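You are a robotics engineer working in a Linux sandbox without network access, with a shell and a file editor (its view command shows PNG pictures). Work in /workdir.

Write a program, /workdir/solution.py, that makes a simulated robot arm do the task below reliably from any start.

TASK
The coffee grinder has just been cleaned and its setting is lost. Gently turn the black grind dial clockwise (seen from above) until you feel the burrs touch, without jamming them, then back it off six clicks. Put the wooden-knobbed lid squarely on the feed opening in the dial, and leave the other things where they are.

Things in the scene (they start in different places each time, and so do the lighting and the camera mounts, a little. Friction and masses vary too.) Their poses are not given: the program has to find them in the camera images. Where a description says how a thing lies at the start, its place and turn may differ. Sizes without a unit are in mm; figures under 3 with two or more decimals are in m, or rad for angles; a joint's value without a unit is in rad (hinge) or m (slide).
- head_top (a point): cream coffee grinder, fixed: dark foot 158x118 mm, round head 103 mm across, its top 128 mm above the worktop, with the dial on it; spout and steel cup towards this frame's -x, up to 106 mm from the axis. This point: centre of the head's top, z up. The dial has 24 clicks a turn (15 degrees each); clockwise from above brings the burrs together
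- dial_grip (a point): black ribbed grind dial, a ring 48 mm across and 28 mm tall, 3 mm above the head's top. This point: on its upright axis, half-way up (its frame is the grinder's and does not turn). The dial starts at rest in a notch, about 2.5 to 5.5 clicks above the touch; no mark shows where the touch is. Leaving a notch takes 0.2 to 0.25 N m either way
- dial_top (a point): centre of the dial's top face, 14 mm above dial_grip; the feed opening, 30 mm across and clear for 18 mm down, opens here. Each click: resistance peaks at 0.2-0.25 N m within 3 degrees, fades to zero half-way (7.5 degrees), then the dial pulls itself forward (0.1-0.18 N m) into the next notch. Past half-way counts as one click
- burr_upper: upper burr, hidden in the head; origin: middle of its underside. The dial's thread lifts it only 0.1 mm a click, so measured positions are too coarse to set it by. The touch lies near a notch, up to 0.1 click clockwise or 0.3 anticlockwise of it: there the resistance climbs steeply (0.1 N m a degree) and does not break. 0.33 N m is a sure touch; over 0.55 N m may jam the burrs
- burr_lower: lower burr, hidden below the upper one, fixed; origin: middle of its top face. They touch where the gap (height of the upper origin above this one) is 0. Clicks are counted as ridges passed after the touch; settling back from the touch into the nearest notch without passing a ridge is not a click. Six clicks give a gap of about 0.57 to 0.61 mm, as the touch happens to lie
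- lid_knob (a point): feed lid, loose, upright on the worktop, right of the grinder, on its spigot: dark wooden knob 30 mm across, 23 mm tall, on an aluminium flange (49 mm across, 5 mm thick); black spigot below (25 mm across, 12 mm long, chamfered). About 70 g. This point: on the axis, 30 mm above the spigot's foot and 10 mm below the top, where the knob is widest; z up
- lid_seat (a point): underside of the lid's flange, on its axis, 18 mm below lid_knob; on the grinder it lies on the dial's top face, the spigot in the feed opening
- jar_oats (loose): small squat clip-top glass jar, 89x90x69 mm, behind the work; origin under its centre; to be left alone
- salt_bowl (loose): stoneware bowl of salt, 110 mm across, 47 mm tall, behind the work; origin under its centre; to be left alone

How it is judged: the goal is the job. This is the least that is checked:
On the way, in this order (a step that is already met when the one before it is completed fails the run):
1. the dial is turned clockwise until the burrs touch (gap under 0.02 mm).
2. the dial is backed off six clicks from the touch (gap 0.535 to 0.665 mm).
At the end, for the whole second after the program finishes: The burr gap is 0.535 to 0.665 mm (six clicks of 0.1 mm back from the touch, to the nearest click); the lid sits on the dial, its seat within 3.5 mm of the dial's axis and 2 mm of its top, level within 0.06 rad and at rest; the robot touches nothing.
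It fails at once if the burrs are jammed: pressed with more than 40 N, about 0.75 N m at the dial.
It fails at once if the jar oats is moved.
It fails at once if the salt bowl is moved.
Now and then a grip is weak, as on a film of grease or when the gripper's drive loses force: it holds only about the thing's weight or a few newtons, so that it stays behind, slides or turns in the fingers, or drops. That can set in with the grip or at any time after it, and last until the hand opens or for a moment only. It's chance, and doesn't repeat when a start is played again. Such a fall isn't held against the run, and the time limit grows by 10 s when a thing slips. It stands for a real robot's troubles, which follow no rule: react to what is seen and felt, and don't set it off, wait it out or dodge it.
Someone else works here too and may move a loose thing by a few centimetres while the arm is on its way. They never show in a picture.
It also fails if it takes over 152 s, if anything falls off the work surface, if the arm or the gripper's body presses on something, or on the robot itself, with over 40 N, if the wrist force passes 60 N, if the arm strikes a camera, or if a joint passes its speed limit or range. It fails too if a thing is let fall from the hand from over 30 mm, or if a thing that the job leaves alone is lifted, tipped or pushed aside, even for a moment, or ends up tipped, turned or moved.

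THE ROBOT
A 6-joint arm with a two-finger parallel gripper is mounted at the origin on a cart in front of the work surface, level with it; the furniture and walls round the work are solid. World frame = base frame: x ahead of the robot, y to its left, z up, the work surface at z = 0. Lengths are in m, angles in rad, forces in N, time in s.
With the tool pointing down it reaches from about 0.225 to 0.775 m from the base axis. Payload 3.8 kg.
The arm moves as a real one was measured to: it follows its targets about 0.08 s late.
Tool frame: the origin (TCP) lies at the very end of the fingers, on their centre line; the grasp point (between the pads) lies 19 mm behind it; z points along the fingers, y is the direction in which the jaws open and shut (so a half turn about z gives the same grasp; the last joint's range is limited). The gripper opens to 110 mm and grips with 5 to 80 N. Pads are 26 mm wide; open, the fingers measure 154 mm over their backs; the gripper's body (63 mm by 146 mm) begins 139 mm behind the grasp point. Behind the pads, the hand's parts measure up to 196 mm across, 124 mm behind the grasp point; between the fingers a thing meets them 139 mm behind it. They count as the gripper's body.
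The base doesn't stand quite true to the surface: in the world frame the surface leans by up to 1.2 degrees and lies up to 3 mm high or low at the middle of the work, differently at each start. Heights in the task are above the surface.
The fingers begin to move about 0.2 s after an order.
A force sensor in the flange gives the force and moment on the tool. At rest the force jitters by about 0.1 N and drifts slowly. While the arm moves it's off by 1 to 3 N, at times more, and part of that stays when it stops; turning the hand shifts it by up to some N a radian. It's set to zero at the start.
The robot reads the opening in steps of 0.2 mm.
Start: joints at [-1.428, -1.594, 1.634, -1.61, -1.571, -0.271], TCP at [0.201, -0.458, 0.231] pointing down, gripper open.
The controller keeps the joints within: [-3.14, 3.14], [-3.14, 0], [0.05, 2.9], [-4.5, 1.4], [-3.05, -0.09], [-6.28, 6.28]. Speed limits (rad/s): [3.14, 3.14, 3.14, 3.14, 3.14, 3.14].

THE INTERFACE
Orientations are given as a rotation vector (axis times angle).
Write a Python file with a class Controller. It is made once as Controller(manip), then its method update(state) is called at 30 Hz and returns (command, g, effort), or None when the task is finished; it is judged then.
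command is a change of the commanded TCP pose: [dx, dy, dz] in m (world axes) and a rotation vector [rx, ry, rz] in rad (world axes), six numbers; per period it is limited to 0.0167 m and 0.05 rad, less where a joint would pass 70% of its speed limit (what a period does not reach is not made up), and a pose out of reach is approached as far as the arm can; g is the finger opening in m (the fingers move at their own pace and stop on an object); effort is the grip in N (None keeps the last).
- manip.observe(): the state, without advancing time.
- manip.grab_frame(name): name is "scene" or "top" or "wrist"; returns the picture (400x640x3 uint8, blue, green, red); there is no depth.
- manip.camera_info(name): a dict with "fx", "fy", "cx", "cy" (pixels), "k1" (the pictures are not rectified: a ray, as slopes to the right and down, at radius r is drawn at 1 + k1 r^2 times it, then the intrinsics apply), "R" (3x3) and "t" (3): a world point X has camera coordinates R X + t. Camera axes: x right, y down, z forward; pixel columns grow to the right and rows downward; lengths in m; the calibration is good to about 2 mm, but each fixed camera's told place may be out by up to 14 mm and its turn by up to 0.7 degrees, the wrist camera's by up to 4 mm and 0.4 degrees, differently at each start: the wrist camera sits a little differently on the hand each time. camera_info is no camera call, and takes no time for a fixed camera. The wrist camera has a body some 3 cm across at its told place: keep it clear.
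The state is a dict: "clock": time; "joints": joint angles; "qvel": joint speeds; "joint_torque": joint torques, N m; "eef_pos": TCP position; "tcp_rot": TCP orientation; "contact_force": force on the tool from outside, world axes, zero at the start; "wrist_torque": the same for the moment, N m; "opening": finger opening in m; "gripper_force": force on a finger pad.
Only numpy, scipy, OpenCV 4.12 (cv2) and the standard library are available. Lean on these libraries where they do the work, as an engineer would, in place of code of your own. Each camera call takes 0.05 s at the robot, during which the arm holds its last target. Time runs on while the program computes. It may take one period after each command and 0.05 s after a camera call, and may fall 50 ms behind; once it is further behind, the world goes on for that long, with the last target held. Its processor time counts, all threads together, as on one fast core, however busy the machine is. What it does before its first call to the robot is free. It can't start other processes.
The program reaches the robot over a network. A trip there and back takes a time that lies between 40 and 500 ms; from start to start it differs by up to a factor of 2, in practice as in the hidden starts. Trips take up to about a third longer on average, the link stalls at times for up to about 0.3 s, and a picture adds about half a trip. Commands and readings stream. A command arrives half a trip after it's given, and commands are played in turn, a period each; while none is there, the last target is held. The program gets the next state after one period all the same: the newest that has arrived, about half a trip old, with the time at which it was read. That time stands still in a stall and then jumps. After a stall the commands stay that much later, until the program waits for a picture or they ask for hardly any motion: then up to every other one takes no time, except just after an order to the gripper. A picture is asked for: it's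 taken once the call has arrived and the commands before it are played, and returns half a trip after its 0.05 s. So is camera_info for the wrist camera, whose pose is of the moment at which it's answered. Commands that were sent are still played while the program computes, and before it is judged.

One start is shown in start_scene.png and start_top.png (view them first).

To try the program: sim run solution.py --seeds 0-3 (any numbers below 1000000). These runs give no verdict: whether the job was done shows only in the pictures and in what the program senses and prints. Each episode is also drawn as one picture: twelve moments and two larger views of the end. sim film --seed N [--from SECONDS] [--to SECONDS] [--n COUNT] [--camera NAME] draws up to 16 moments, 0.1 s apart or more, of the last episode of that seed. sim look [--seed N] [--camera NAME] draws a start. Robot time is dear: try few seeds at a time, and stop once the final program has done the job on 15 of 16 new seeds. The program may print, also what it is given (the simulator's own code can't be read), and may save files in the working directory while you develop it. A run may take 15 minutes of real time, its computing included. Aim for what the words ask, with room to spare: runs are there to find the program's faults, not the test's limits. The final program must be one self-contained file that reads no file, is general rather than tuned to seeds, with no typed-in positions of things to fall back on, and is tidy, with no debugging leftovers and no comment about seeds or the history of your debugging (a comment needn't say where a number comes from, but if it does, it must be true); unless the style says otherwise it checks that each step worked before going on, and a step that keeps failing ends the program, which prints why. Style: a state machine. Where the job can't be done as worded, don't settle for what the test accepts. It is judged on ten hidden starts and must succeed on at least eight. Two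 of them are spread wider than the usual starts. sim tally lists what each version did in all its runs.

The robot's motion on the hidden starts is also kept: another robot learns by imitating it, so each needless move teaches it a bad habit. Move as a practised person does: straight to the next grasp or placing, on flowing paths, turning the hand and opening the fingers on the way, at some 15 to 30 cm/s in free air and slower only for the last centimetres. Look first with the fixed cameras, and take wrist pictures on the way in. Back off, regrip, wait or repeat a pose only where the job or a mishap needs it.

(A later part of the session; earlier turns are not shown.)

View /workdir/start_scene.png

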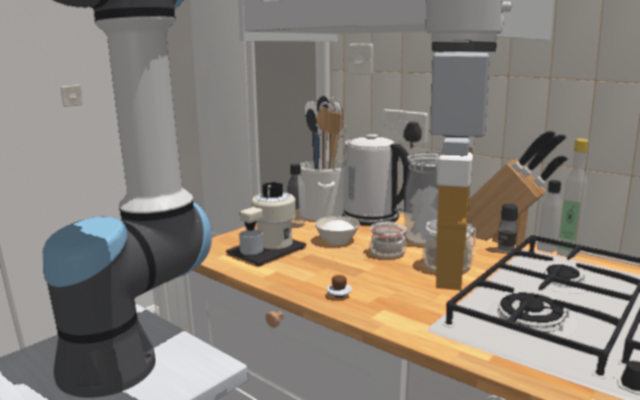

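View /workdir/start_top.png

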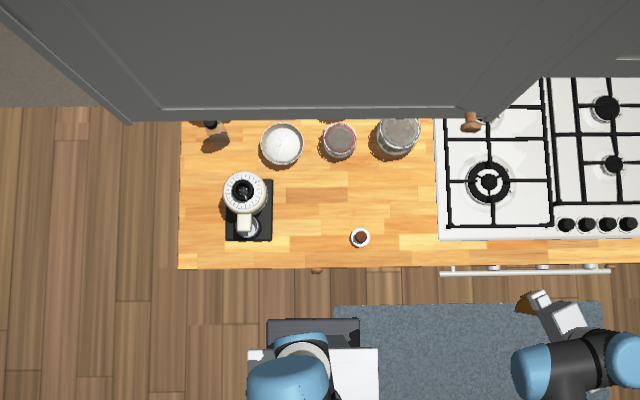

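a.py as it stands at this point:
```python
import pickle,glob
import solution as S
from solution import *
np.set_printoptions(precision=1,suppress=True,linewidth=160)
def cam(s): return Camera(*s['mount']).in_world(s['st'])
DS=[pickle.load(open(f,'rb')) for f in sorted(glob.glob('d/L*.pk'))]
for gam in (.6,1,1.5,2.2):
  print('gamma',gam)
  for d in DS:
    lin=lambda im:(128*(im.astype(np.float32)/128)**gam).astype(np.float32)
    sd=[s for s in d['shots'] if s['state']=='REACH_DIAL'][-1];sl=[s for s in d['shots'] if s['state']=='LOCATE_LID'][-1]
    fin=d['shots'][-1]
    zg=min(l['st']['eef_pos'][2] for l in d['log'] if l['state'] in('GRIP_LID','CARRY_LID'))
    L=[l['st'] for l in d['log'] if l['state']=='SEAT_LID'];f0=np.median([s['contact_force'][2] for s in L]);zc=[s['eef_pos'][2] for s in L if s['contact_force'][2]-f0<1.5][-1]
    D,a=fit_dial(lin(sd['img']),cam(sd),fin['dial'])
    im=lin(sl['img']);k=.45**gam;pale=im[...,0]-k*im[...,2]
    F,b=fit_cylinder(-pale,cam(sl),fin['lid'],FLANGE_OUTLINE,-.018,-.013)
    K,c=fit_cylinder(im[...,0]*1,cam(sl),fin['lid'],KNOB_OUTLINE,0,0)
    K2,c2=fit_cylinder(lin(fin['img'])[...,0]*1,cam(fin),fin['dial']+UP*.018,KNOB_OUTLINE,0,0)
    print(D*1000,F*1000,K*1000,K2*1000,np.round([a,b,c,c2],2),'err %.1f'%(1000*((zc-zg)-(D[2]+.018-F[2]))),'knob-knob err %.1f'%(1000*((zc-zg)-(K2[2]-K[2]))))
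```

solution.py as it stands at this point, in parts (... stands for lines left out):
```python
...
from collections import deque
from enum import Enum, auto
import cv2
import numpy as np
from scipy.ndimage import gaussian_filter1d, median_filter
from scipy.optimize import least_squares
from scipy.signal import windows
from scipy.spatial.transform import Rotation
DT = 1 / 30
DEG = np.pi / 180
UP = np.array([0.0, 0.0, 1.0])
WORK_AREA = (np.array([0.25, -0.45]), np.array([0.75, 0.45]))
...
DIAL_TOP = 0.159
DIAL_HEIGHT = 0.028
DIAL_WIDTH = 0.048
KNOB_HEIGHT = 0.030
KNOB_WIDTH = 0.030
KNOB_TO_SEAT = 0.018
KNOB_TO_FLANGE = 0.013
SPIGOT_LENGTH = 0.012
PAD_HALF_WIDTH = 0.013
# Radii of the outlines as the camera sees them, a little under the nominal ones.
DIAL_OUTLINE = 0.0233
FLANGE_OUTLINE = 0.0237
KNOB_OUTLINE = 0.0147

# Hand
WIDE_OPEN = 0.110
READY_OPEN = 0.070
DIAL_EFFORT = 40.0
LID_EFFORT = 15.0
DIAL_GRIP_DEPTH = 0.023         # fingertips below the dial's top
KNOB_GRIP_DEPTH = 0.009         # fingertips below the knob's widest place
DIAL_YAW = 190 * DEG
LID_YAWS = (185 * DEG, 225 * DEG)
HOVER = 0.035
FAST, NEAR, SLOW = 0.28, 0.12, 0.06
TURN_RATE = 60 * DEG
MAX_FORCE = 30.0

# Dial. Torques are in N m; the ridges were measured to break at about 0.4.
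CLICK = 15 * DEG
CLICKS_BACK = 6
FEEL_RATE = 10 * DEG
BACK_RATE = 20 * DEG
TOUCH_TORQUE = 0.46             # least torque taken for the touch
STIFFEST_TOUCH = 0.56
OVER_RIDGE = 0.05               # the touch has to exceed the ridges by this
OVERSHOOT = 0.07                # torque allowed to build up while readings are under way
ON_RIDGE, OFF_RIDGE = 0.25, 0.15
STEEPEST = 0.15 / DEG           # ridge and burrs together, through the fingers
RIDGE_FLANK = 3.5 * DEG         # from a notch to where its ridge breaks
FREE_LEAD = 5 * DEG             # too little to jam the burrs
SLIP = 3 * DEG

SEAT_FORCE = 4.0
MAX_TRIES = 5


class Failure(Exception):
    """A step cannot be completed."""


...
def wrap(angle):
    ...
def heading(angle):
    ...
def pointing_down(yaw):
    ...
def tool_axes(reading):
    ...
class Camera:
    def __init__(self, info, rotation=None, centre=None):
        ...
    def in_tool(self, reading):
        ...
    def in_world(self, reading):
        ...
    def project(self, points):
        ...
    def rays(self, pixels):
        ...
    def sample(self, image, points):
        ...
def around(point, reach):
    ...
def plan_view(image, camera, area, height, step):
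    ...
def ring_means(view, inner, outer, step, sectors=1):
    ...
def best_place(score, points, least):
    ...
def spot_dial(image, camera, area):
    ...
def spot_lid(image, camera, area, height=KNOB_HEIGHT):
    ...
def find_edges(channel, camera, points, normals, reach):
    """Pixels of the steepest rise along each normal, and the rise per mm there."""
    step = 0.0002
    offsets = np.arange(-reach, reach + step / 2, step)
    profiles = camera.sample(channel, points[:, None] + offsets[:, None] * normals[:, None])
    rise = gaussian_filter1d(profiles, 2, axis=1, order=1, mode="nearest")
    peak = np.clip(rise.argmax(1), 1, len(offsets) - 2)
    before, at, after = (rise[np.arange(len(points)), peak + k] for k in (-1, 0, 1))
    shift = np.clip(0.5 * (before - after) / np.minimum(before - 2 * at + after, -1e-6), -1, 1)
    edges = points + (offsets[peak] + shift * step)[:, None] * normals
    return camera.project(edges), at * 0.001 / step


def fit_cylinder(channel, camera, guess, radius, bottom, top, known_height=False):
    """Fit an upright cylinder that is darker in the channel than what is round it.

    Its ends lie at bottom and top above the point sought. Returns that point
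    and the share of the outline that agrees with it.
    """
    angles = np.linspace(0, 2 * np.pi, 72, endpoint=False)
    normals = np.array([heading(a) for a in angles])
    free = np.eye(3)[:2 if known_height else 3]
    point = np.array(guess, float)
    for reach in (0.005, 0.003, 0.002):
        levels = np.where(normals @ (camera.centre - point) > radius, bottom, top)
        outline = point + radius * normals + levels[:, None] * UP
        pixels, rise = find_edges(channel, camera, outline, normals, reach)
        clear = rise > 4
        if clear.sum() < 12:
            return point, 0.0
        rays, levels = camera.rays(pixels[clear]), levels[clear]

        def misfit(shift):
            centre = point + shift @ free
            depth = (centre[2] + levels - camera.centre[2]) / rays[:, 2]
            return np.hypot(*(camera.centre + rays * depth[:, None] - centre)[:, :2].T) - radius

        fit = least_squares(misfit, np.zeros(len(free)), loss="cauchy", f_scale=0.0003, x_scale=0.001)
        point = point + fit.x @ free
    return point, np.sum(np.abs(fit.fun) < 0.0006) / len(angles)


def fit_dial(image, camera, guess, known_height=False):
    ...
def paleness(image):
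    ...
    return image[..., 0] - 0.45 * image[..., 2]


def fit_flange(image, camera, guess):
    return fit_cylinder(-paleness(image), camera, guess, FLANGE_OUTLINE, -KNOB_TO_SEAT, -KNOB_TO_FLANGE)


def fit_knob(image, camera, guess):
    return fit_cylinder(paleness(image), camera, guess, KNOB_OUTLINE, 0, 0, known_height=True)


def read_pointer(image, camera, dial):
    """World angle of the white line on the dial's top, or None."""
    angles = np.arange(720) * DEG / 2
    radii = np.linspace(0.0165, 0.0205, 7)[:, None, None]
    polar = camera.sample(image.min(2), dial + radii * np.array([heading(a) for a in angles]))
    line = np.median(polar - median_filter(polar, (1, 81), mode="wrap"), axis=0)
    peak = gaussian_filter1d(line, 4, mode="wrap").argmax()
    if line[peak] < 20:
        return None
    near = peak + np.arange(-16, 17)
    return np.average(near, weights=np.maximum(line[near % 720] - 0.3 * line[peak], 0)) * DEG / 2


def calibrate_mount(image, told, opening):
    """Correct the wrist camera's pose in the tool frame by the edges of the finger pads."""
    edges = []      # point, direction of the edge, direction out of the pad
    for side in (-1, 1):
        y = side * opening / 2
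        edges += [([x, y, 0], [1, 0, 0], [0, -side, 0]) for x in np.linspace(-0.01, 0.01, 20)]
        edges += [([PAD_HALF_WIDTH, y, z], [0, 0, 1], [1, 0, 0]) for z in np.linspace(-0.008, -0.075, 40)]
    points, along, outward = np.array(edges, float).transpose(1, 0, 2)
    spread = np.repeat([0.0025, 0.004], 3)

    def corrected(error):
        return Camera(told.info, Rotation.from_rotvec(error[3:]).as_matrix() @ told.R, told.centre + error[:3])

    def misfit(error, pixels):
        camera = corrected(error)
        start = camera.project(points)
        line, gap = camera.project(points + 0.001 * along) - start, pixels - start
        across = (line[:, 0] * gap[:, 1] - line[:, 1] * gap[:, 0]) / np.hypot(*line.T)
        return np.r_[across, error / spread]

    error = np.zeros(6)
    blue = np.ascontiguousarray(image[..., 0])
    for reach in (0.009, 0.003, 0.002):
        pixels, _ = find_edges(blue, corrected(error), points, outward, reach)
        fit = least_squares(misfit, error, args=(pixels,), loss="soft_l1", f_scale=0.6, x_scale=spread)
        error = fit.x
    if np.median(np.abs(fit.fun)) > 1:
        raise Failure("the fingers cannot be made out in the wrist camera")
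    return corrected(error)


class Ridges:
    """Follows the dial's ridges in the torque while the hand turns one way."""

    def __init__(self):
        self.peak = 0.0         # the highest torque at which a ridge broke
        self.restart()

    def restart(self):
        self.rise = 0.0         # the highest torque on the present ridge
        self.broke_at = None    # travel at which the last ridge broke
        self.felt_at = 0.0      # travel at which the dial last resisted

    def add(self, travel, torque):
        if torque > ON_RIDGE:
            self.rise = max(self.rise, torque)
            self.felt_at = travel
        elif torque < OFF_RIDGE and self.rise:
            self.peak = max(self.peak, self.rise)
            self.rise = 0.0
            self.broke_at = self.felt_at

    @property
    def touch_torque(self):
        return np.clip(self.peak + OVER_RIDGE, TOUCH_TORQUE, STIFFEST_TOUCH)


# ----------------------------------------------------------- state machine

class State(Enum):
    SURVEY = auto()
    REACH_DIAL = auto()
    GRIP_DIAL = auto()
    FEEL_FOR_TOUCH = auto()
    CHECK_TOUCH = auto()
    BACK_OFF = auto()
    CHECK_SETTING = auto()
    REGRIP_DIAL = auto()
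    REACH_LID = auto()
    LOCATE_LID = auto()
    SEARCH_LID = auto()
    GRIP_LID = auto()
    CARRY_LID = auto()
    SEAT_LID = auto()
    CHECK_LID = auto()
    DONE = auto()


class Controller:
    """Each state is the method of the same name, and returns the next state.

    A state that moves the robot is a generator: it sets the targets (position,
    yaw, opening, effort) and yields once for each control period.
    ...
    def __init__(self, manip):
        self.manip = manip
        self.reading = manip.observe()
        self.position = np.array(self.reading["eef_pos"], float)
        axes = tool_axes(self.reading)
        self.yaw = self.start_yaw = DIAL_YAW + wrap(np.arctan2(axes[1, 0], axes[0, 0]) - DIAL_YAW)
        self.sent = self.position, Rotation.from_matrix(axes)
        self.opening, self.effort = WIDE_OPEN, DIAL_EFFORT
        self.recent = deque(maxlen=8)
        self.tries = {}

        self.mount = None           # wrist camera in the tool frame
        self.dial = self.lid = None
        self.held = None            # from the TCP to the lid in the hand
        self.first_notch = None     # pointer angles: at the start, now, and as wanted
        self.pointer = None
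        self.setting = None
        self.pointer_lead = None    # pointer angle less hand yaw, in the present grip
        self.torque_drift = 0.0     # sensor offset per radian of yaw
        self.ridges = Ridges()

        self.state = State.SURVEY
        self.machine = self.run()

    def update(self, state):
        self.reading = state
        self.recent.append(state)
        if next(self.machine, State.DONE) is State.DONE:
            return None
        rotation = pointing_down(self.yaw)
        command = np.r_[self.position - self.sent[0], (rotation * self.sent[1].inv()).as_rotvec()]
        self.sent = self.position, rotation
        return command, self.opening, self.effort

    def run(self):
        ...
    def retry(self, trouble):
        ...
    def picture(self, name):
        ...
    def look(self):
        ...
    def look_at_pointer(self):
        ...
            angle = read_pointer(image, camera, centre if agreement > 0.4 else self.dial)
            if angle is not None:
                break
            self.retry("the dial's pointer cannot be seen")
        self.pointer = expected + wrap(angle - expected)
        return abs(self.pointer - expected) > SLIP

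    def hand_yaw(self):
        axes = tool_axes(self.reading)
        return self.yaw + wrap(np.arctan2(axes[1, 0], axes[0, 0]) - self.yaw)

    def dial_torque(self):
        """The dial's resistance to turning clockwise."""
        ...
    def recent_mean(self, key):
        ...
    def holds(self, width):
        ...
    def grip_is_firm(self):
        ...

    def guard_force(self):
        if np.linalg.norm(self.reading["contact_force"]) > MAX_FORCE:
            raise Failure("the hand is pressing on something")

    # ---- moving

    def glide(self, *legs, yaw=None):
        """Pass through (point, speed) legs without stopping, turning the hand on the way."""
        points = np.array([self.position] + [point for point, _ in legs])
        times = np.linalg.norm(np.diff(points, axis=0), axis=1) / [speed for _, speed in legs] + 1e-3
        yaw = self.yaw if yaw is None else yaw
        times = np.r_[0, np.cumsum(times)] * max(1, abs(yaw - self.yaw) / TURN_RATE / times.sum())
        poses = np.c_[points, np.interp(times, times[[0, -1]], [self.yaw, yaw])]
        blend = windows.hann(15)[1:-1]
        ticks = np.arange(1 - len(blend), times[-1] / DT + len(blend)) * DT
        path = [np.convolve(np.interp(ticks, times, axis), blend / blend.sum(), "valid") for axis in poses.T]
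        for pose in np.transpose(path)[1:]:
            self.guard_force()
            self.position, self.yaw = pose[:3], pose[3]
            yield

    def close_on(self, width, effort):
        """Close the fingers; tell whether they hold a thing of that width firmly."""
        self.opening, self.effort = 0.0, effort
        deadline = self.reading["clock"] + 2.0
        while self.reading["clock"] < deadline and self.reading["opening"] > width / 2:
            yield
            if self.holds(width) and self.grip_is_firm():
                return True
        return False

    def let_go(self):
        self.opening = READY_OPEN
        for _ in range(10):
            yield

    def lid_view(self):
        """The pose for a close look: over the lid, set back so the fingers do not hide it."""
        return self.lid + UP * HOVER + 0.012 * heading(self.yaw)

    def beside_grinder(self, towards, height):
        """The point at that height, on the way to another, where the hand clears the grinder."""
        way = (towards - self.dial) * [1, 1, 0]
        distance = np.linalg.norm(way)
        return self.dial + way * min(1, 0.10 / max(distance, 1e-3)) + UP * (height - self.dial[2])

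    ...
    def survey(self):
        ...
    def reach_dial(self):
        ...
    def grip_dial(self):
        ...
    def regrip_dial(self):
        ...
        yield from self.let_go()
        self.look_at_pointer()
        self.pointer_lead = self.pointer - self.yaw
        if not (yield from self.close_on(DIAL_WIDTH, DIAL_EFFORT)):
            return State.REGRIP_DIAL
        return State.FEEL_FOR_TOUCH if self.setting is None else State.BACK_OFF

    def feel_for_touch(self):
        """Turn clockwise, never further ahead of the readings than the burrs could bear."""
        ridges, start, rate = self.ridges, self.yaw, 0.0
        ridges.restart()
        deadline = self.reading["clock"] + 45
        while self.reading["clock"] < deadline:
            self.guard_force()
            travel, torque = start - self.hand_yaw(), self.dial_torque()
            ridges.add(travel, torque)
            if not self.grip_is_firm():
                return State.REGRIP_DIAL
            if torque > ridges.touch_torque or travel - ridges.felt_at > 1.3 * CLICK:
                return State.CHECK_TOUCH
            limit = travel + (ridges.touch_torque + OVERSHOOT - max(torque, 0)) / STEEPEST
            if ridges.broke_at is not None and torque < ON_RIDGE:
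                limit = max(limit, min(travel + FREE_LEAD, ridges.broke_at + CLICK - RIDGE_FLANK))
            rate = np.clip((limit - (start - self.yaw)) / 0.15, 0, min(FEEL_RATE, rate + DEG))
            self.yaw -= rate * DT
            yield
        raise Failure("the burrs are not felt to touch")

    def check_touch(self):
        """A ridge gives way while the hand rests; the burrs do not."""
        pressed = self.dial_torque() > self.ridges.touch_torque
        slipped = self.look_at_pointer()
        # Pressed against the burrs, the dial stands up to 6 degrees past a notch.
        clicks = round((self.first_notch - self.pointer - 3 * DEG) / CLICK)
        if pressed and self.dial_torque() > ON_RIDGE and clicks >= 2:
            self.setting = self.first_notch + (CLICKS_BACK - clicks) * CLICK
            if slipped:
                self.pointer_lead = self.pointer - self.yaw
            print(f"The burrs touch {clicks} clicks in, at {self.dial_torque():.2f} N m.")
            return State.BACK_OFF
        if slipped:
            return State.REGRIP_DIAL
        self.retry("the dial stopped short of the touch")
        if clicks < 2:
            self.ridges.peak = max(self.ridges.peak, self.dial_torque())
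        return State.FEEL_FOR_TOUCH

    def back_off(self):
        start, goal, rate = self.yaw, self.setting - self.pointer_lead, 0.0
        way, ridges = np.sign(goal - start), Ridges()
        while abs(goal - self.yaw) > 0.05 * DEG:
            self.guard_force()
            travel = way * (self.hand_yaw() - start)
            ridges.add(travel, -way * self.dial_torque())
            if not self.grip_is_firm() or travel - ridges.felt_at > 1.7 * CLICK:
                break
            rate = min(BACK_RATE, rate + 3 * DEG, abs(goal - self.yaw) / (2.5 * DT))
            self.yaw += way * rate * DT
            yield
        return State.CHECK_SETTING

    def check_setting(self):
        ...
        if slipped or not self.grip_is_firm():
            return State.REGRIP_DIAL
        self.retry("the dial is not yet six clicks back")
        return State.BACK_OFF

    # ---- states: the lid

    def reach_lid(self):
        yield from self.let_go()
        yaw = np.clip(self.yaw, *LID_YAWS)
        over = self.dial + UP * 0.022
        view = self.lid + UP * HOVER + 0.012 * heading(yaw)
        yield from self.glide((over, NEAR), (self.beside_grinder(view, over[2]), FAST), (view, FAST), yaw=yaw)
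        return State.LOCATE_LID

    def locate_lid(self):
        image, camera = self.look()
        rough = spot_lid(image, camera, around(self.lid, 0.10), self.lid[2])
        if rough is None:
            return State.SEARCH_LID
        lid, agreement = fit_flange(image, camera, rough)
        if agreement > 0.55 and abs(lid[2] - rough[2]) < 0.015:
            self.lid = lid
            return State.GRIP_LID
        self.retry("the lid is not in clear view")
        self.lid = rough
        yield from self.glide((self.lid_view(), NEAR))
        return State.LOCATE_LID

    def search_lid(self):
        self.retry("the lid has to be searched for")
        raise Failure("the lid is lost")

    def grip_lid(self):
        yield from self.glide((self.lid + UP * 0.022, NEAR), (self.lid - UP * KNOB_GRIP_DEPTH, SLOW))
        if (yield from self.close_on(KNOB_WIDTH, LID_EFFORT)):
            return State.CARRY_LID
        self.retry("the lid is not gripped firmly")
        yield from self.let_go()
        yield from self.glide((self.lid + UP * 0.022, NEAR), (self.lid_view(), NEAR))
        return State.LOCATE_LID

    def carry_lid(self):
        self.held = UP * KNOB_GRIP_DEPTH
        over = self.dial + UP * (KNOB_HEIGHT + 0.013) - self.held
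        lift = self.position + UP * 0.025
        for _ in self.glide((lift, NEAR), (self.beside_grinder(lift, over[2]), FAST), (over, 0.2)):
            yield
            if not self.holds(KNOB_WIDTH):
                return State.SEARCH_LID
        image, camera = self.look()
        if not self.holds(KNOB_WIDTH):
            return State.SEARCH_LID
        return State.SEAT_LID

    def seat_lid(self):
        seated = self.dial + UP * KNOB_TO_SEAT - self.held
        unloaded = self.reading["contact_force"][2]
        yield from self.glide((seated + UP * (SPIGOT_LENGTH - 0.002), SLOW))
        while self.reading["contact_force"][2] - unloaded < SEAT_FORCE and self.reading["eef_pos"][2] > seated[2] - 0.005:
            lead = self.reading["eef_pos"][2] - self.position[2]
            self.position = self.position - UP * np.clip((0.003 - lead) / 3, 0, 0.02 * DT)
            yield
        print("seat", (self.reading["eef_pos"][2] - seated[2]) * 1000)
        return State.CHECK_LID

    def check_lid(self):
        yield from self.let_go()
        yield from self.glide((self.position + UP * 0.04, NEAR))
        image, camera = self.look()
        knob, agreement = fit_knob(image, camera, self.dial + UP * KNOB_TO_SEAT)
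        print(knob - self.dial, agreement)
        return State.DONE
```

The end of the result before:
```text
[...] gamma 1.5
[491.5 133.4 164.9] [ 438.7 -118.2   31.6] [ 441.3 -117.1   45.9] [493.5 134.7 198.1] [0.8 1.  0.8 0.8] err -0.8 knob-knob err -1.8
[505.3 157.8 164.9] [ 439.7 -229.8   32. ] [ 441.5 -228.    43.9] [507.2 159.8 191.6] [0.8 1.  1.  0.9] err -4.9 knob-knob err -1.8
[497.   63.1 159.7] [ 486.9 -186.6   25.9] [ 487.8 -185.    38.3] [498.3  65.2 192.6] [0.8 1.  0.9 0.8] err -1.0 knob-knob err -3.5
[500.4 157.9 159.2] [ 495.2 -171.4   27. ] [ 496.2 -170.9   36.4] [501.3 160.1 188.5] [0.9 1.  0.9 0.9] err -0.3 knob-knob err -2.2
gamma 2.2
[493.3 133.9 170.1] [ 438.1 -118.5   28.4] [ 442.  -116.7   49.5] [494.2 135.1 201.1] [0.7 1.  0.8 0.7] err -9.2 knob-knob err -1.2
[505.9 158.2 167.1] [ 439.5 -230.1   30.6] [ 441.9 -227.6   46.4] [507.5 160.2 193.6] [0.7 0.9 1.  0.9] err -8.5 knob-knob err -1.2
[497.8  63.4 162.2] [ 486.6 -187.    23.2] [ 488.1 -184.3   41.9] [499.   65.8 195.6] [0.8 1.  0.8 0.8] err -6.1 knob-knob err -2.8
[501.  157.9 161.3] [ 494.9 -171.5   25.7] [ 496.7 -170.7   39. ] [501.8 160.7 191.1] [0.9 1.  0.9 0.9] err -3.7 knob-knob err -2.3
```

```bash
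cd /workdir; mkdir -p old; mv d/L*.pk old/; cat > droptail.py <<'E'
_B2=Controller
class Controller(_B2):
    n=0
    def grip_dial(s):
        return State.REACH_LID
    def search_lid(s):
        s.opening=READY_OPEN
        p=(s.lid+s.dial)/2;p[2]=.2;p[0]-=.05
        yield from s.glide((np.r_[s.position[:2],.2],FAST),(p,FAST),yaw=180*DEG)
        s.look()
        return State.DONE
    def hook(s,out):
        if s.state is State.CARRY_LID:
            s.n+=1
            if s.n>6+int(abs(s.D['shots'][0]['info']['t'][0])*1e6)%24:
                if not hasattr(s,'said'): s.said=1;print('drop at tick',s.n)
                return out[0],.034,out[2]
        return out
    def holds(s,w): return not (hasattr(s,'said') and s.n>45) and super().holds(w)
E
cat solution.py devtail.py droptail.py > dev.py; sim run dev.py --seeds 10-17 | grep -v drawn
python3 - <<'E'
import pickle,glob,cv2,numpy as np
Z=[pickle.load(open(f,'rb'))['shots'][-1]['img'] for f in sorted(glob.glob('d/L*.pk'))];Z+=[Z[0]*0]*(9-len(Z))
cv2.imwrite('m.png',np.vstack([np.hstack(Z[i:i+3]) for i in (0,3,6)]))
E
```

View /workdir/m.png

```text
seed 10: ran (14.16 s, 0.13 s of it while the program computed)
  peaks (forces smoothed over 0.04 s; joint_speed as a share of its limit): {'wrist_N': 2.95, 'joint_speed': 0.25}
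  printed:
    drop at tick 10
    Done: the dial is six clicks back from the touch and the lid is on.
    41_5478 REACH_DIAL@0.0 REACH_LID@4.4 GRIP_LID@7.0 CARRY_LID@9.7 SEARCH_LID@11.2 DONE@11.9
    dial [0.4661 0.1251 0.1604] lid [ 0.5379 -0.0886  0.0326] ridge 0.000 maxcw 0.000 drift 0.000 seterr None
seed 11: ran (14.14 s, 0.14 s of it while the program computed)
  peaks (forces smoothed over 0.04 s; joint_speed as a share of its limit): {'wrist_N': 3.96, 'joint_speed': 0.25}
  printed:
    drop at tick 9
    Done: the dial is six clicks back from the touch and the lid is on.
    63_5527 REACH_DIAL@0.0 REACH_LID@4.2 GRIP_LID@7.2 CARRY_LID@9.6 SEARCH_LID@11.1 DONE@12.1
    dial [0.4919 0.1393 0.1557] lid [ 0.4405 -0.2059  0.0293] ridge 0.000 maxcw 0.000 drift 0.000 seterr None
seed 12: ran (16.37 s, 0.23 s of it while the program computed)
  peaks (forces smoothed over 0.04 s; joint_speed as a share of its limit): {'wrist_N': 3.88, 'joint_speed': 0.26}
  printed:
    drop at tick 7
    Done: the dial is six clicks back from the touch and the lid is on.
    140_5513 REACH_DIAL@0.0 REACH_LID@5.2 GRIP_LID@8.8 CARRY_LID@11.6 SEARCH_LID@13.1 DONE@14.0
    dial [0.4748 0.2295 0.1558] lid [ 0.4924 -0.272   0.0347] ridge 0.000 maxcw 0.000 drift 0.000 seterr None
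seed 13: ran (14.05 s, 0.25 s of it while the program computed)
  peaks (forces smoothed over 0.04 s; joint_speed as a share of its limit): {'wrist_N': 4.27, 'joint_speed': 0.22}; upsets: ['lid was moved 32 mm at 3.5 s']
  printed:
    drop at tick 16
    Done: the dial is six clicks back from the touch and the lid is on.
    243_5477 REACH_DIAL@0.0 REACH_LID@4.3 GRIP_LID@6.8 CARRY_LID@9.5 SEARCH_LID@11.0 DONE@11.8
    dial [0.4955 0.0394 0.1579] lid [ 0.4386 -0.1259  0.0314] ridge 0.000 maxcw 0.000 drift 0.000 seterr None
seed 14: ran (14.96 s, 0.14 s of it while the program computed)
  peaks (forces smoothed over 0.04 s; joint_speed as a share of its limit): {'wrist_N': 3.88, 'joint_speed': 0.25}
  printed:
    drop at tick 26
    Done: the dial is six clicks back from the touch and the lid is on.
    209_5630 REACH_DIAL@0.0 REACH_LID@5.0 GRIP_LID@7.8 CARRY_LID@10.8 SEARCH_LID@11.8 DONE@12.3
    dial [0.4867 0.1457 0.1582] lid [ 0.4466 -0.0486  0.0295] ridge 0.000 maxcw 0.000 drift 0.000 seterr None
seed 15: ran (15.93 s, 0.15 s of it while the program computed)
  peaks (forces smoothed over 0.04 s; joint_speed as a share of its limit): {'wrist_N': 3.92, 'joint_speed': 0.23}
  printed:
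    drop at tick 16
    Done: the dial is six clicks back from the touch and the lid is on.
    125_5501 REACH_DIAL@0.0 REACH_LID@4.7 GRIP_LID@7.9 CARRY_LID@11.1 SEARCH_LID@12.7 DONE@13.5
    dial [0.5083 0.104  0.1581] lid [ 0.3824 -0.2867  0.0222] ridge 0.000 maxcw 0.000 drift 0.000 seterr None
seed 16: ran (14.13 s, 0.16 s of it while the program computed)
  peaks (forces smoothed over 0.04 s; joint_speed as a share of its limit): {'wrist_N': 3.92, 'joint_speed': 0.23}; upsets: ['lid was moved 20 mm at 3.3 s']
  printed:
    drop at tick 18
    Done: the dial is six clicks back from the touch and the lid is on.
    62_5368 REACH_DIAL@0.0 REACH_LID@4.5 GRIP_LID@7.3 CARRY_LID@10.1 SEARCH_LID@10.9 DONE@11.9
    dial [0.5142 0.1099 0.1633] lid [ 0.4798 -0.2047  0.0355] ridge 0.000 maxcw 0.000 drift 0.000 seterr None
seed 17: ran (14.29 s, 0.11 s of it while the program computed)
  peaks (forces smoothed over 0.04 s; joint_speed as a share of its limit): {'wrist_N': 3.55, 'joint_speed': 0.23}
  printed:
    drop at tick 15
    Done: the dial is six clicks back from the touch and the lid is on.
    188_5238 REACH_DIAL@0.0 REACH_LID@4.2 GRIP_LID@7.0 CARRY_LID@9.7 SEARCH_LID@11.3 DONE@12.1
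    dial [0.5201 0.0451 0.1607] lid [ 0.515  -0.2142  0.0279] ridge 0.000 maxcw 0.000 drift 0.000 seterr None
8 run
```

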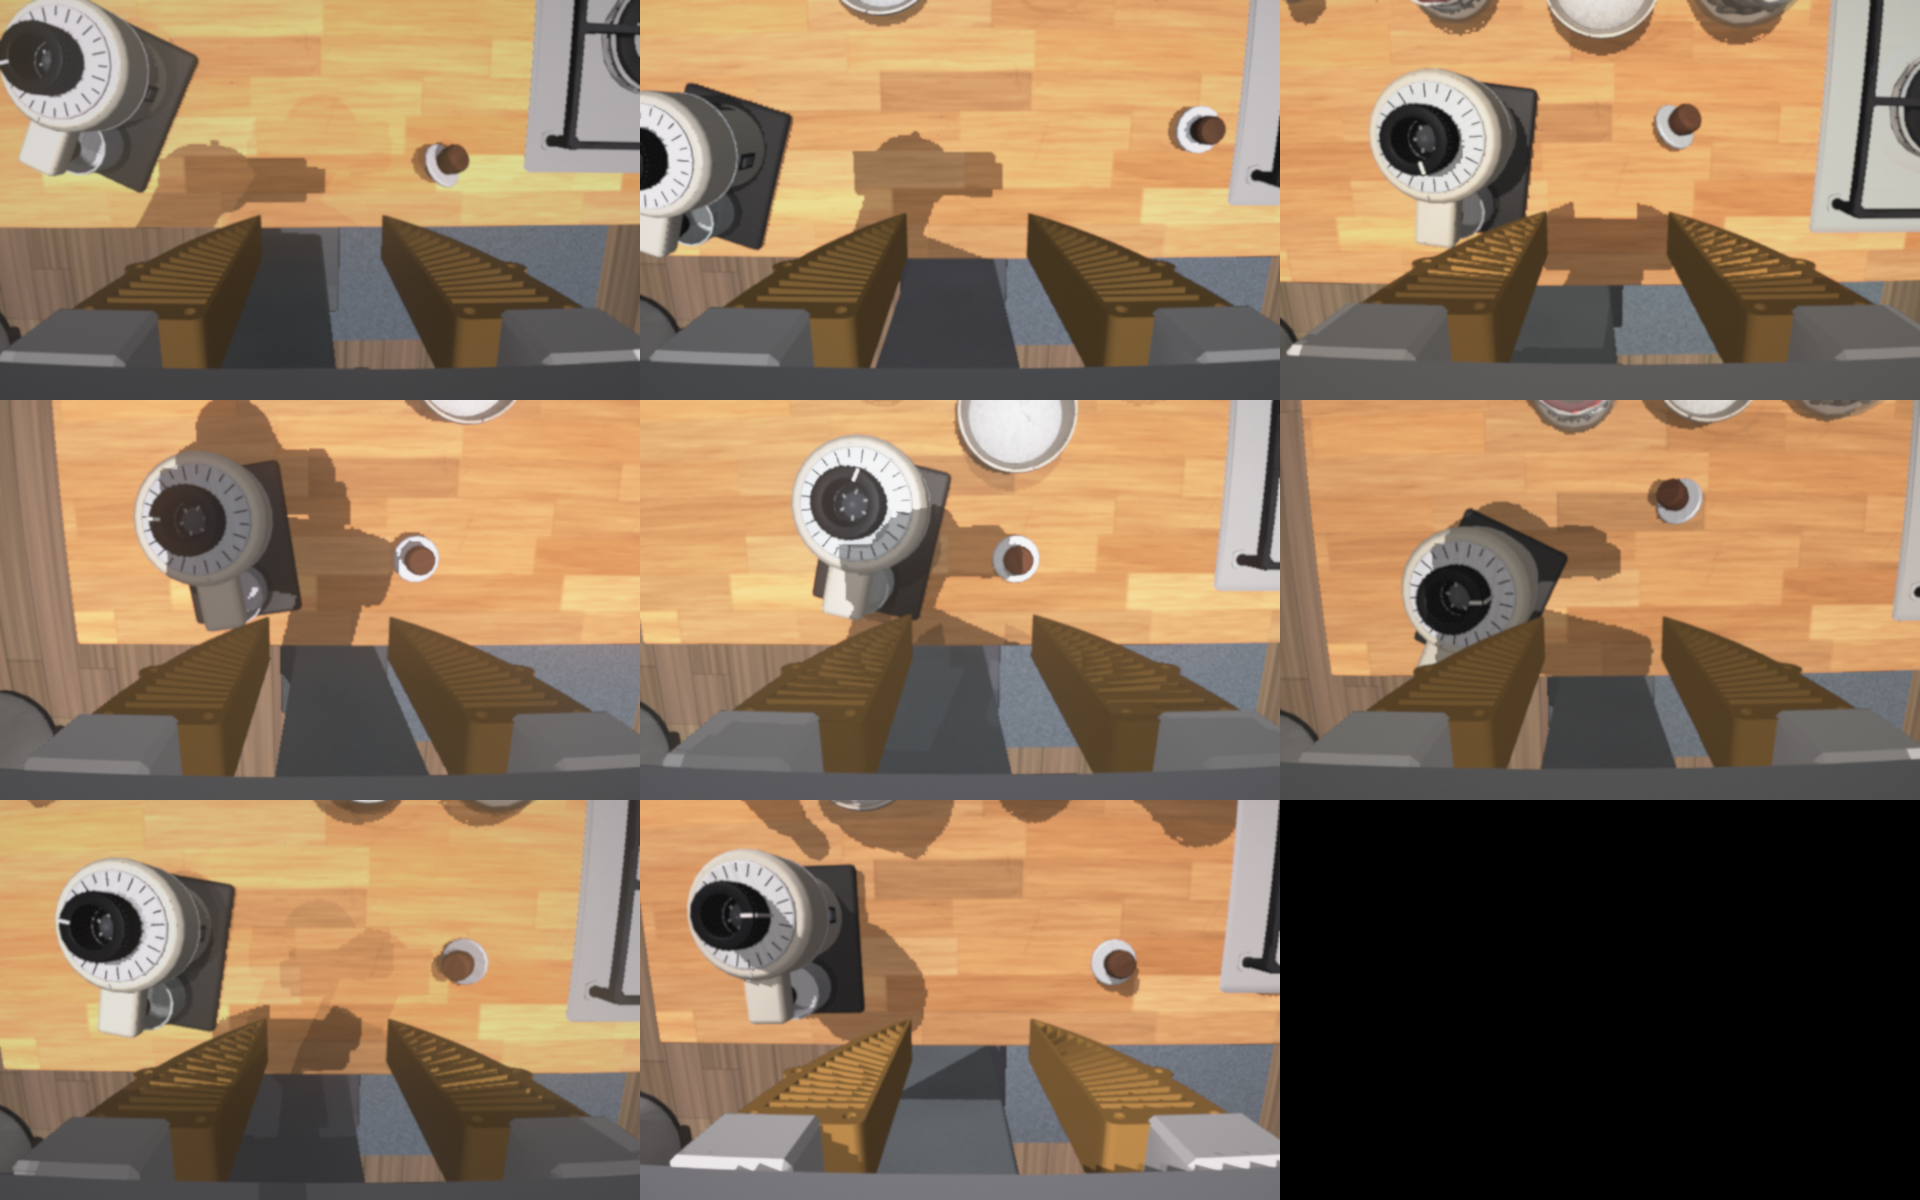

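```bash
cd /workdir; mkdir -p drops; mv d/L*.pk drops/; python3 - <<'E'
s=open('solution.py').read()
def rep(a,b,n=1):
    global s
    assert s.count(a)==n,(a,s.count(a))
    s=s.replace(a,b)
def between(a,b,new):
    global s
    i=s.index(a);j=s.index(b,i) if b else len(s)
    s=s[:i]+new+s[j:]
rep("SPIGOT_LENGTH = 0.012\n","LID_LEAN = 41 * DEG             # of a fallen lid that rests on its spigot and its flange\n")
rep("LID_EFFORT = 15.0","LID_EFFORT = 10.0")
rep("MAX_FORCE = 30.0","HAND_TILT = 17 * DEG            # each way, to stand a fallen lid up\nMAX_FORCE = 40.0")
between("OVER_RIDGE =","RIDGE_FLANK",'''OVER_RIDGE = 0.05               # the touch has to exceed the ridges by this
OVERSHOOT = 0.06                # torque allowed to build up while readings are under way
RESISTING, YIELDING = 0.18, 0.12
RIDGE_TORQUE = 0.25             # more than the roughness between ridges
STEEPEST = 0.17 / DEG           # ridge and burrs together, through the fingers
''')
rep("SEAT_FORCE = 4.0\n","""# Setting the lid down
SEAT_ZONE = 0.006               # how far the seat may be from its expected height
SEAT_SPEED = 0.005
SEAT_LEAD = 0.003
SEAT_FORCE = 4.0

""")
rep('"""Pixels of the steepest rise along each normal, and the rise per mm there."""','"""Where the channel rises most steeply along each normal, and the rise per mm there."""')
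rep("""    edges = points + (offsets[peak] + shift * step)[:, None] * normals
    return camera.project(edges), at * 0.001 / step""","""    return points + (offsets[peak] + shift * step)[:, None] * normals, at * 0.001 / step""")
rep("pixels, rise = find_edges(channel, camera, outline","edges, rise = find_edges(channel, camera, outline")
rep("camera.rays(pixels[clear])","camera.rays(camera.project(edges[clear]))")
rep("        pixels, _ = find_edges(blue, corrected(error), points, outward, reach)\n","        camera = corrected(error)\n        pixels = camera.project(find_edges(blue, camera, points, outward, reach)[0])\n")
between("def fit_knob(","def read_pointer",'''def fit_knob(image, camera, guess):
    return fit_cylinder(image[..., :2].mean(2), camera, guess, KNOB_OUTLINE, 0, 0, known_height=True)


def find_lean(image, camera, knob):
    """The direction in which a fallen lid leans, or None if its flange does not fit any."""
    pale = paleness(image)
    ring = np.array([heading(a) for a in np.linspace(0, 2 * np.pi, 36, endpoint=False)])
    contrast = []
    for direction in ring:
        turn = Rotation.from_rotvec(LID_LEAN * np.cross(UP, direction))
        inside, outside = camera.sample(pale, np.array(
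            [knob + turn.apply(ring * (FLANGE_OUTLINE + margin) - UP * KNOB_TO_FLANGE) for margin in (-0.002, 0.004)]))
        contrast.append(np.mean(np.clip(inside - outside, -40, 40)))
    contrast = gaussian_filter1d(contrast, 1, mode="wrap")
    return ring[contrast.argmax()] if contrast.max() > 10 else None


def spigot_offset(image, camera, knob, yaw):
    """How far the held lid's foot has moved along the pads, by sliding or by swinging.

    The edges of knob and flange on the camera's side show between the fingers,
    the flange's against the black dial below.
    """
    normals = np.array([-heading(yaw + a) for a in np.linspace(-0.4, 0.4, 15)])
    shifts = []
    for channel, radius, depth in ((paleness(image), KNOB_OUTLINE, 0),
                                   (-image.min(2), FLANGE_OUTLINE, KNOB_TO_SEAT)):
        outline = knob + radius * normals - UP * depth
        edges, _ = find_edges(channel, camera, outline, normals, 0.005)
        shifts.append(-np.median(np.sum((edges - outline) * normals, axis=1)))
    return shifts[0] + (shifts[1] - shifts[0]) * KNOB_HEIGHT / KNOB_TO_SEAT


''')
between("class Ridges:","    @property\n    def touch_torque",'''class Ridges:
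    """Follows the dial's ridges in the torque while the hand turns one way."""

    def __init__(self, peak=0.0):
        self.peak = peak        # the highest torque at which a ridge broke
        self.climb = None       # (torque, travel) at the highest point of the present ridge
        self.broke_at = None    # travel at which the last ridge broke
        self.felt_at = 0.0      # travel at which the dial last gave way

    def add(self, travel, torque):
        if torque > RESISTING:
            self.climb = max(self.climb or (0, 0), (torque, travel))
        elif torque < YIELDING and self.climb:
            if self.climb[0] > RIDGE_TORQUE:
                self.peak, self.broke_at = max(self.peak, self.climb[0]), self.climb[1]
            self.climb, self.felt_at = None, travel

''')
rep("    GRIP_LID = auto()\n","    STAND_LID = auto()\n    GRIP_LID = auto()\n")
rep("    SEAT_LID = auto()\n","    SEAT_LID = auto()\n")
rep("    yaw, opening, effort) and","    yaw, tilt, opening, effort) and")
rep("        self.sent = self.position, Rotation.from_matrix(axes)\n","        self.tilt = np.zeros(3)     # rotation vector, from pointing straight down\n        self.sent = self.position, Rotation.from_matrix(axes)\n        self.last_step = np.zeros(3)\n")
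rep("        self.held = None            # from the TCP to the lid in the hand\n","        self.lean = None            # direction in which a fallen lid leans\n")
rep("""        rotation = pointing_down(self.yaw)
        command = np.r_[self.position - self.sent[0], (rotation""","""        rotation = Rotation.from_rotvec(self.tilt) * pointing_down(self.yaw)
        self.last_step = self.position - self.sent[0]
        command = np.r_[self.last_step, (rotation""")
between("    def glide(","    def close_on",'''    def glide(self, *legs, yaw=None, tilt=None):
        """Pass through (point, speed) legs without stopping, turning the hand on the way."""
        points = np.array([self.position] + [point for point, _ in legs])
        turns = np.array([np.r_[self.yaw, self.tilt],
                          np.r_[self.yaw if yaw is None else yaw, self.tilt if tilt is None else tilt]])
        times = np.linalg.norm(np.diff(points, axis=0), axis=1) / [speed for _, speed in legs] + 1e-3
        stretch = max(1, np.linalg.norm(turns[1] - turns[0]) / TURN_RATE / times.sum())
        times = np.r_[0, np.cumsum(times)] * stretch
        poses = np.c_[points, turns[0] + np.outer(times / times[-1], turns[1] - turns[0])]
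        blend = windows.hann(15)[1:-1]
        ticks = np.arange(1 - len(blend), times[-1] / DT + len(blend)) * DT
        path = [np.convolve(np.interp(ticks, times, axis), blend / blend.sum(), "valid") for axis in poses.T]
        for pose in np.transpose(path)[1:]:
            self.guard_force()
            self.position, self.yaw, self.tilt = pose[:3], pose[3], pose[4:]
            yield

    def brake(self):
        step = self.last_step
        for share in (0.8, 0.6, 0.4, 0.2):
            self.position = self.position + share * step
            yield

''')
between("    def lid_view(","    def beside_grinder",'''    def lid_yaw(self):
        """Jaws slanting between the grinder and the things behind; close to the grinder, along its side."""
        way = self.lid - self.dial
        if 0.03 < np.hypot(*way[:2]) < 0.125:
            return self.nearest_yaw(way)
        return np.clip(self.yaw, *LID_YAWS)

    def nearest_yaw(self, direction):
        """The yaw with the jaws square to a direction that is nearest to the usual one."""
        return DIAL_YAW + wrap(2 * (np.arctan2(direction[1], direction[0]) - DIAL_YAW)) / 2

    def lid_view(self, yaw):
        """The place for a close look: over the lid, set back so the fingers do not hide it."""
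        return self.lid + UP * HOVER + 0.012 * heading(yaw)

''')
between("    def feel_for_touch(","    def back_off",'''    def feel_for_touch(self):
        """Turn clockwise, never further ahead of the readings than the burrs could bear."""
        ridges = self.ridges = Ridges(self.ridges.peak)
        start, rate = self.yaw, 0.0
        deadline = self.reading["clock"] + 45
        while self.reading["clock"] < deadline:
            self.guard_force()
            travel, torque = start - self.hand_yaw(), self.dial_torque()
            ridges.add(travel, torque)
            # The first two ridges come before any touch, and show how stiff the ridges are.
            learning = self.first_notch - self.pointer + travel < 1.5 * CLICK
            threshold = STIFFEST_TOUCH if learning else ridges.touch_torque
            if not self.grip_is_firm():
                return State.REGRIP_DIAL
            if torque > threshold or travel - ridges.felt_at > 1.4 * CLICK:
                return State.CHECK_TOUCH
            limit = travel + (threshold + OVERSHOOT - max(torque, 0)) / STEEPEST
            if ridges.broke_at is not None and torque < RIDGE_TORQUE:
                limit = max(limit, min(travel + FREE_LEAD, ridges.broke_at + CLICK - RIDGE_FLANK))
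            rate = np.clip((limit - (start - self.yaw)) / 0.15, 0, min(FEEL_RATE, rate + DEG))
            self.yaw -= rate * DT
            yield
        raise Failure("the burrs are not felt to touch")

    def check_touch(self):
        """A ridge gives way while the hand rests; the burrs do not."""
        slipped = self.look_at_pointer()
        torque = self.dial_torque()
        # Pressed against the burrs, the dial stands 0 to 7 degrees past a notch.
        clicks = round((self.first_notch - self.pointer - 3 * DEG) / CLICK)
        if torque > self.ridges.touch_torque - 0.02:
            if clicks < 2:
                raise Failure("the dial is too stiff to feel the touch")
            self.setting = self.first_notch + (CLICKS_BACK - clicks) * CLICK
            if slipped:
                self.pointer_lead = self.pointer - self.yaw
            print(f"The burrs touch {clicks} clicks in, at {torque:.2f} N m.")
            return State.BACK_OFF
        if slipped:
            return State.REGRIP_DIAL
        self.retry("what was felt was not the touch")
        return State.FEEL_FOR_TOUCH

''')
rep("ridges.felt_at > 1.7 * CLICK","ridges.felt_at > 2.3 * CLICK")
between("    def reach_lid(",None,'''    def reach_lid(self):
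        yield from self.let_go()
        yaw = self.lid_yaw()
        over, view = self.dial + UP * 0.022, self.lid_view(yaw)
        yield from self.glide((over, NEAR), (self.beside_grinder(view, over[2]), FAST), (view, FAST), yaw=yaw)
        return State.LOCATE_LID

    def locate_lid(self):
        image, camera = self.look()
        rough = spot_lid(image, camera, around(self.lid, 0.10), self.lid[2])
        if rough is None:
            return State.SEARCH_LID
        lid, agreement = fit_flange(image, camera, rough)
        if agreement > 0.55 and abs(lid[2] - rough[2]) < 0.018:
            if np.linalg.norm(fit_knob(image, camera, lid)[0] - lid) < 0.003:
                self.lid = lid
                return State.GRIP_LID
        if np.linalg.norm(rough - self.lid) < 0.015:
            self.lid, _ = fit_knob(image, camera, rough)
            self.lean = find_lean(image, camera, self.lid)
            if self.lean is not None:
                return State.STAND_LID
        self.retry("the lid is not in clear view")
        self.lid = rough
        yield from self.glide((self.lid_view(self.yaw), NEAR))
        return State.LOCATE_LID

    def search_lid(self):
        """Look for a lost lid from above: between its last place and the grinder, then round about."""
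        trouble = "the lid has to be searched for"
        self.retry(trouble)
        self.opening = READY_OPEN
        yield from self.brake()
        height = self.dial[2] + 0.04
        shift = [(-0.06, 0), (-0.13, 0), (-0.06, 0.2), (0, 0)][self.tries[trouble] - 1]
        lookout = np.r_[(self.lid + self.dial)[:2] / 2 + shift, height]
        yield from self.glide((np.r_[self.position[:2], height], FAST), (lookout, FAST), yaw=np.pi)
        image, camera = self.look()
        knob = self.knob_on_dial(image, camera)
        if knob is not None:
            yield from self.glide((self.dial + UP * (KNOB_TO_SEAT + HOVER), FAST))
            return State.CHECK_LID
        lid = spot_lid(image, camera, WORK_AREA, self.worktop + KNOB_HEIGHT)
        if lid is None:
            return State.SEARCH_LID
        self.lid = lid
        yaw = self.lid_yaw()
        view = self.lid_view(yaw)
        yield from self.glide((np.r_[view[:2], height - 0.02], FAST), yaw=yaw)
        yield from self.glide((view, FAST))
        return State.LOCATE_LID

    def stand_lid(self):
        """Take a fallen lid by its knob, swing it upright and leave it standing."""
        self.retry("the lid has fallen over")
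        tilt = HAND_TILT * np.cross(UP, self.lean)

        def grasp(tilt, back=0.0):
            return self.lid + Rotation.from_rotvec(tilt).apply(UP * (back - 0.007) + self.lean * 0.004)

        yield from self.glide((grasp(tilt, 0.04), NEAR), yaw=self.nearest_yaw(self.lean), tilt=tilt)
        yield from self.glide((grasp(tilt), SLOW))
        if (yield from self.close_on(KNOB_WIDTH, LID_EFFORT)):
            yield from self.glide((grasp(tilt) + UP * 0.004, SLOW))
            yield from self.glide((grasp(-tilt) + UP * 0.004, SLOW), tilt=-tilt)
        yield from self.let_go()
        yield from self.glide((grasp(self.tilt, 0.03), NEAR), (self.lid_view(self.yaw), NEAR), tilt=np.zeros(3))
        return State.LOCATE_LID

    def grip_lid(self):
        yield from self.glide((self.lid + UP * 0.022, NEAR), (self.lid - UP * KNOB_GRIP_DEPTH, SLOW))
        if (yield from self.close_on(KNOB_WIDTH, LID_EFFORT)):
            return State.CARRY_LID
        self.retry("the lid is not gripped firmly")
        yield from self.let_go()
        yield from self.glide((self.lid + UP * 0.022, NEAR), (self.lid_view(self.yaw), NEAR))
        return State.CHECK_LID if self.lid[2] > self.dial[2] else State.LOCATE_LID

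    def carry_lid(self):
        over = self.dial + UP * (KNOB_HEIGHT - KNOB_GRIP_DEPTH + 0.013)
        lift = self.position + UP * 0.025
        clear = self.beside_grinder(lift, max(over[2], lift[2]))
        for _ in self.glide((lift, NEAR), (clear, FAST), (over, 0.2)):
            yield
            if not self.holds(KNOB_WIDTH):
                return State.SEARCH_LID
        return State.SEAT_LID

    def seat_lid(self):
        """Aim the spigot at the feed opening, and lower the lid until the dial bears it."""
        image, camera = self.look()
        if not self.holds(KNOB_WIDTH):
            return State.SEARCH_LID
        offset = spigot_offset(image, camera, self.reading["eef_pos"] + UP * KNOB_GRIP_DEPTH, self.yaw)
        seated = self.dial + UP * (KNOB_TO_SEAT - KNOB_GRIP_DEPTH)
        if abs(offset) > 0.0015:
            seated -= offset * heading(self.yaw)
        unloaded = self.reading["contact_force"][2]
        entry = np.r_[seated[:2], self.position[2] - 0.004]
        yield from self.glide((entry, SLOW), (seated + UP * SEAT_ZONE, SLOW))
        deadline = self.reading["clock"] + 6
        while self.reading["contact_force"][2] - unloaded < SEAT_FORCE and self.reading["clock"] < deadline:
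            height = min(self.reading["eef_pos"][2], seated[2] + SEAT_ZONE)
            if height < seated[2] - SEAT_ZONE or not self.holds(KNOB_WIDTH):
                break
            self.position = self.position - UP * np.clip(self.position[2] - height + SEAT_LEAD, 0, SEAT_SPEED * DT)
            yield
        if self.reading["eef_pos"][2] > seated[2] + 0.010:
            self.retry("the spigot does not enter the feed opening")
            return State.CARRY_LID
        yield from self.let_go()
        yield from self.glide((self.position + UP * 0.04, NEAR))
        return State.CHECK_LID

    def check_lid(self):
        knob = self.knob_on_dial(*self.look())
        if knob is None:
            return State.SEARCH_LID
        if np.linalg.norm((knob - self.dial)[:2]) < 0.0035:
            return State.DONE
        self.retry("the lid sits askew")
        self.lid = knob + UP * 0.004
        return State.GRIP_LID
''')
rep("    def hand_yaw(self):",'''    def knob_on_dial(self, image, camera):
        """Where the lid's knob is, if it is on the dial at all."""
        seated = self.dial + UP * KNOB_TO_SEAT
        rough = spot_lid(image, camera, around(seated, 0.04), seated[2])
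        if rough is None:
            return None
        knob, agreement = fit_knob(image, camera, rough)
        return knob if agreement > 0.4 else None

    def hand_yaw(self):''')
rep("self.worktop + KNOB_HEIGHT","self.dial[2] - DIAL_TOP + KNOB_HEIGHT")
rep("""        knob = self.knob_on_dial(image, camera)
        if knob is not None:
""","""        if self.knob_on_dial(image, camera) is not None:
""")
open('solution.py','w').write(s)
E
cat > a.py <<'E'
import pickle,glob,time
import solution as S
from solution import *
np.set_printoptions(precision=1,suppress=True,linewidth=160)
bp=S.best_place
def best(score,points,least):
    k=np.unravel_index(score.argmax(),score.shape);s=score.copy();cv2.circle(s,(int(k[1]),int(k[0])),20,-999,-1);print('   score %.0f next %.0f'%(score.max(),s.max()),end=' ');return bp(score,points,least)
S.best_place=best
def cam(s): return Camera(*s['mount']).in_world(s['st'])
for f in sorted(glob.glob('drops/L*.pk')):
    d=pickle.load(open(f,'rb'));s=d['shots'][-1];im=s['img'].astype(np.float32);c=cam(s)
    r=spot_lid(im,c,WORK_AREA,s['lid'][2]);F,a=fit_flange(im,c,r);K,b=fit_knob(im,c,r)
    print(f,r*1000,F*1000,round(a,2),K*1000,round(b,2),find_lean(im,c,K))
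    spot_lid(im,c,around(s['dial'],.04),s['dial'][2]+.018);print()
for f in sorted(glob.glob('old/L*.pk')):
    d=pickle.load(open(f,'rb'));s=d['shots'][-2];M=tool_axes(s['st']);y=np.arctan2(M[1,0],M[0,0])
    print('spigot',1000*spigot_offset(s['img'].astype(np.float32),cam(s),s['st']['eef_pos']+UP*.009,y))
    s=d['shots'][-1];im=s['img'].astype(np.float32);r=spot_lid(im,cam(s),around(s['dial'],.04),s['dial'][2]+.018);K,b=fit_knob(im,cam(s),r);print((K-s['dial'])*1000,b)
for f in sorted(glob.glob('[od][lr]*/L*.pk')):
    d=pickle.load(open(f,'rb'));s=[s for s in d['shots'] if s['state']=='LOCATE_LID'][0];im=s['img'].astype(np.float32);c=cam(s)
    r=spot_lid(im,c,around(s['lid'],.1),s['lid'][2]);F,a=fit_flange(im,c,r);K,b=fit_knob(im,c,F);print((r-s['lid'])*1000,(F-r)*1000,round(a,2),(K-F)*1000,round(b,2))
    s=[s for s in d['shots'] if s['state']=='REACH_DIAL'][0];im=s['img'].astype(np.float32);c=cam(s);r=spot_dial(im,c,around(s['dial'],.09));D,a=fit_dial(im,c,r);print('   dial',(D-s['dial'])*1000,round(a,2))
E
python3 a.py
```

```text
   score 36 next 13 drops/L125_5501.pk [ 419.5 -226.5   22.2] [ 431.7 -202.3  115.4] 0.29 [ 422.5 -227.5   22.2] 0.39 [ 0.6 -0.8  0. ]
   score 11 next 2 
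   score 127 next 12 drops/L140_5513.pk [ 491.5 -262.5   34.7] [ 491.6 -268.2   33.3] 0.78 [ 491.5 -263.6   34.7] 0.35 [-0.5 -0.9  0. ]
   score 1 next 0 
   score 33 next 7 drops/L188_5238.pk [ 529.  -162.    27.9] [ 532.  -152.4   99.1] 0.32 [ 531.7 -163.9   27.9] 0.56 [ 0.6 -0.8  0. ]
   score 4 next 4 
   score 98 next 33 drops/L209_5630.pk [446.5 -46.5  29.5] [445.2 -48.7  29.6] 0.99 [445.  -49.5  29.5] 0.68 [-0.5 -0.9  0. ]
   score 34 next 5 
   score 126 next 28 drops/L243_5477.pk [445.  -94.5  31.4] [444.4 -95.1  35.5] 1.0 [444.  -95.8  31.4] 0.89 [-0.6 -0.8  0. ]
   score 25 next 23 
   score 63 next 9 drops/L41_5478.pk [541.  -58.5  32.6] [541.2 -62.4  29.2] 0.28 [545.2 -52.5  32.6] 0.6 [0.5 0.9 0. ]
   score 4 next 3 
   score 34 next 17 drops/L62_5368.pk [ 475.  -187.5   35.5] [ 474.7 -193.3   35.4] 0.49 [ 472.8 -183.2   35.5] 0.54 [-0.3  0.9  0. ]
   score 9 next 7 
   score 97 next 10 drops/L63_5527.pk [ 443.5 -187.5   29.3] [ 443.1 -190.4   29.9] 0.89 [ 443.  -189.3   29.3] 0.58 [-0.6 -0.8  0. ]
   score 6 next 3 
spigot 0.35479050071638
   score 81 next 34 [-0.6 -0.3 18. ] 0.5277777777777778
spigot -0.10367947214492598
   score 57 next 15 [-2.5 -2.4 18. ] 0.3194444444444444
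spigot -0.07982523042005386
   score 82 next 41 [-0.6 -0.4 18. ] 0.5694444444444444
spigot -0.6137581414659683
   score 55 next 6 [-1.7 -0.9 18. ] 0.6527777777777778
   score 41 next 12 [-1.  -5.5  0. ] [-2.4  0.3 -7. ] 1.0 [ 0.  -0.3  0. ] 0.65
   score 83 next 11    dial [ 2.3 -4.  -0.9] 0.82
   score 98 next 4 [ 0.5 -5.5  0. ] [ 1.1 -0.5  7.9] 1.0 [-1.3 -0.3  0. ] 0.75
   score 121 next 10    dial [ 0.8 -6.5 -3.2] 0.83
   score 102 next -38 [ 2.  -2.5  0. ] [-2.1 -0.3 -3.8] 1.0 [-1.1 -0.6  0. ] 0.69
   score 107 next 9    dial [16.1 -8.9  1.7] 0.86
   score 73 next -0 [-2.5 -2.5  0. ] [-2.6 -0.8  0.4] 1.0 [-1.5 -0.3  0. ] 0.65
   score 49 next 21    dial [  6.7 -12.3  -0.8] 0.85
   score 84 next 2 [-19.  -26.5   0. ] [-1.  -0.8  2.5] 0.88 [0.6 0.3 0. ] 0.62
   score 63 next -10    dial [-10.5  -8.6  -1.1] 0.83
   score 89 next -6 [ 2. -4.  0.] [-1.2 -0.7  1.1] 1.0 [-0.6 -0.4  0. ] 0.82
   score 85 next 5    dial [ 2.1 -2.9  1.4] 0.83
   score 80 next -32 [17. -4.  0.] [ 0.  -1.1  1.3] 1.0 [-0.2  0.2  0. ] 0.56
   score 49 next -7    dial [10.2 11.9  4.3] 0.88
   score 93 next -0 [-1.  -2.5  0. ] [-0.4 -0.7  2.6] 1.0 [-1.4 -0.3  0. ] 0.71
   score 113 next 4    dial [17.9  1.3 -3.3] 0.88
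   score 100 next -0 [3.5 0.5 0. ] [-1.5 -0.3  1.7] 1.0 [-0.7 -0.8  0. ] 0.68
   score 98 next -5    dial [-7.8 -1.1  1.9] 0.78
   score 34 next -0 [-1. -7.  0.] [-2.  -1.7 -1.1] 0.99 [ 0.2 -0.1  0. ] 0.64
   score 43 next 20    dial [ 12.9 -12.4   4. ] 0.78
   score 94 next -17 [17.  -8.5  0. ] [-1.2 -0.6 -0.1] 1.0 [-0.5 -1.4  0. ] 0.71
   score 107 next 10    dial [-9.8 -3.1 -2.2] 0.81
   score 47 next 19 [-13.  20.   0.] [-1.6 -0.7 -0.4] 0.97 [-1.4 -0.5  0. ] 0.74
   score 66 next 10    dial [ 2.  11.8 -1.7] 0.9
```

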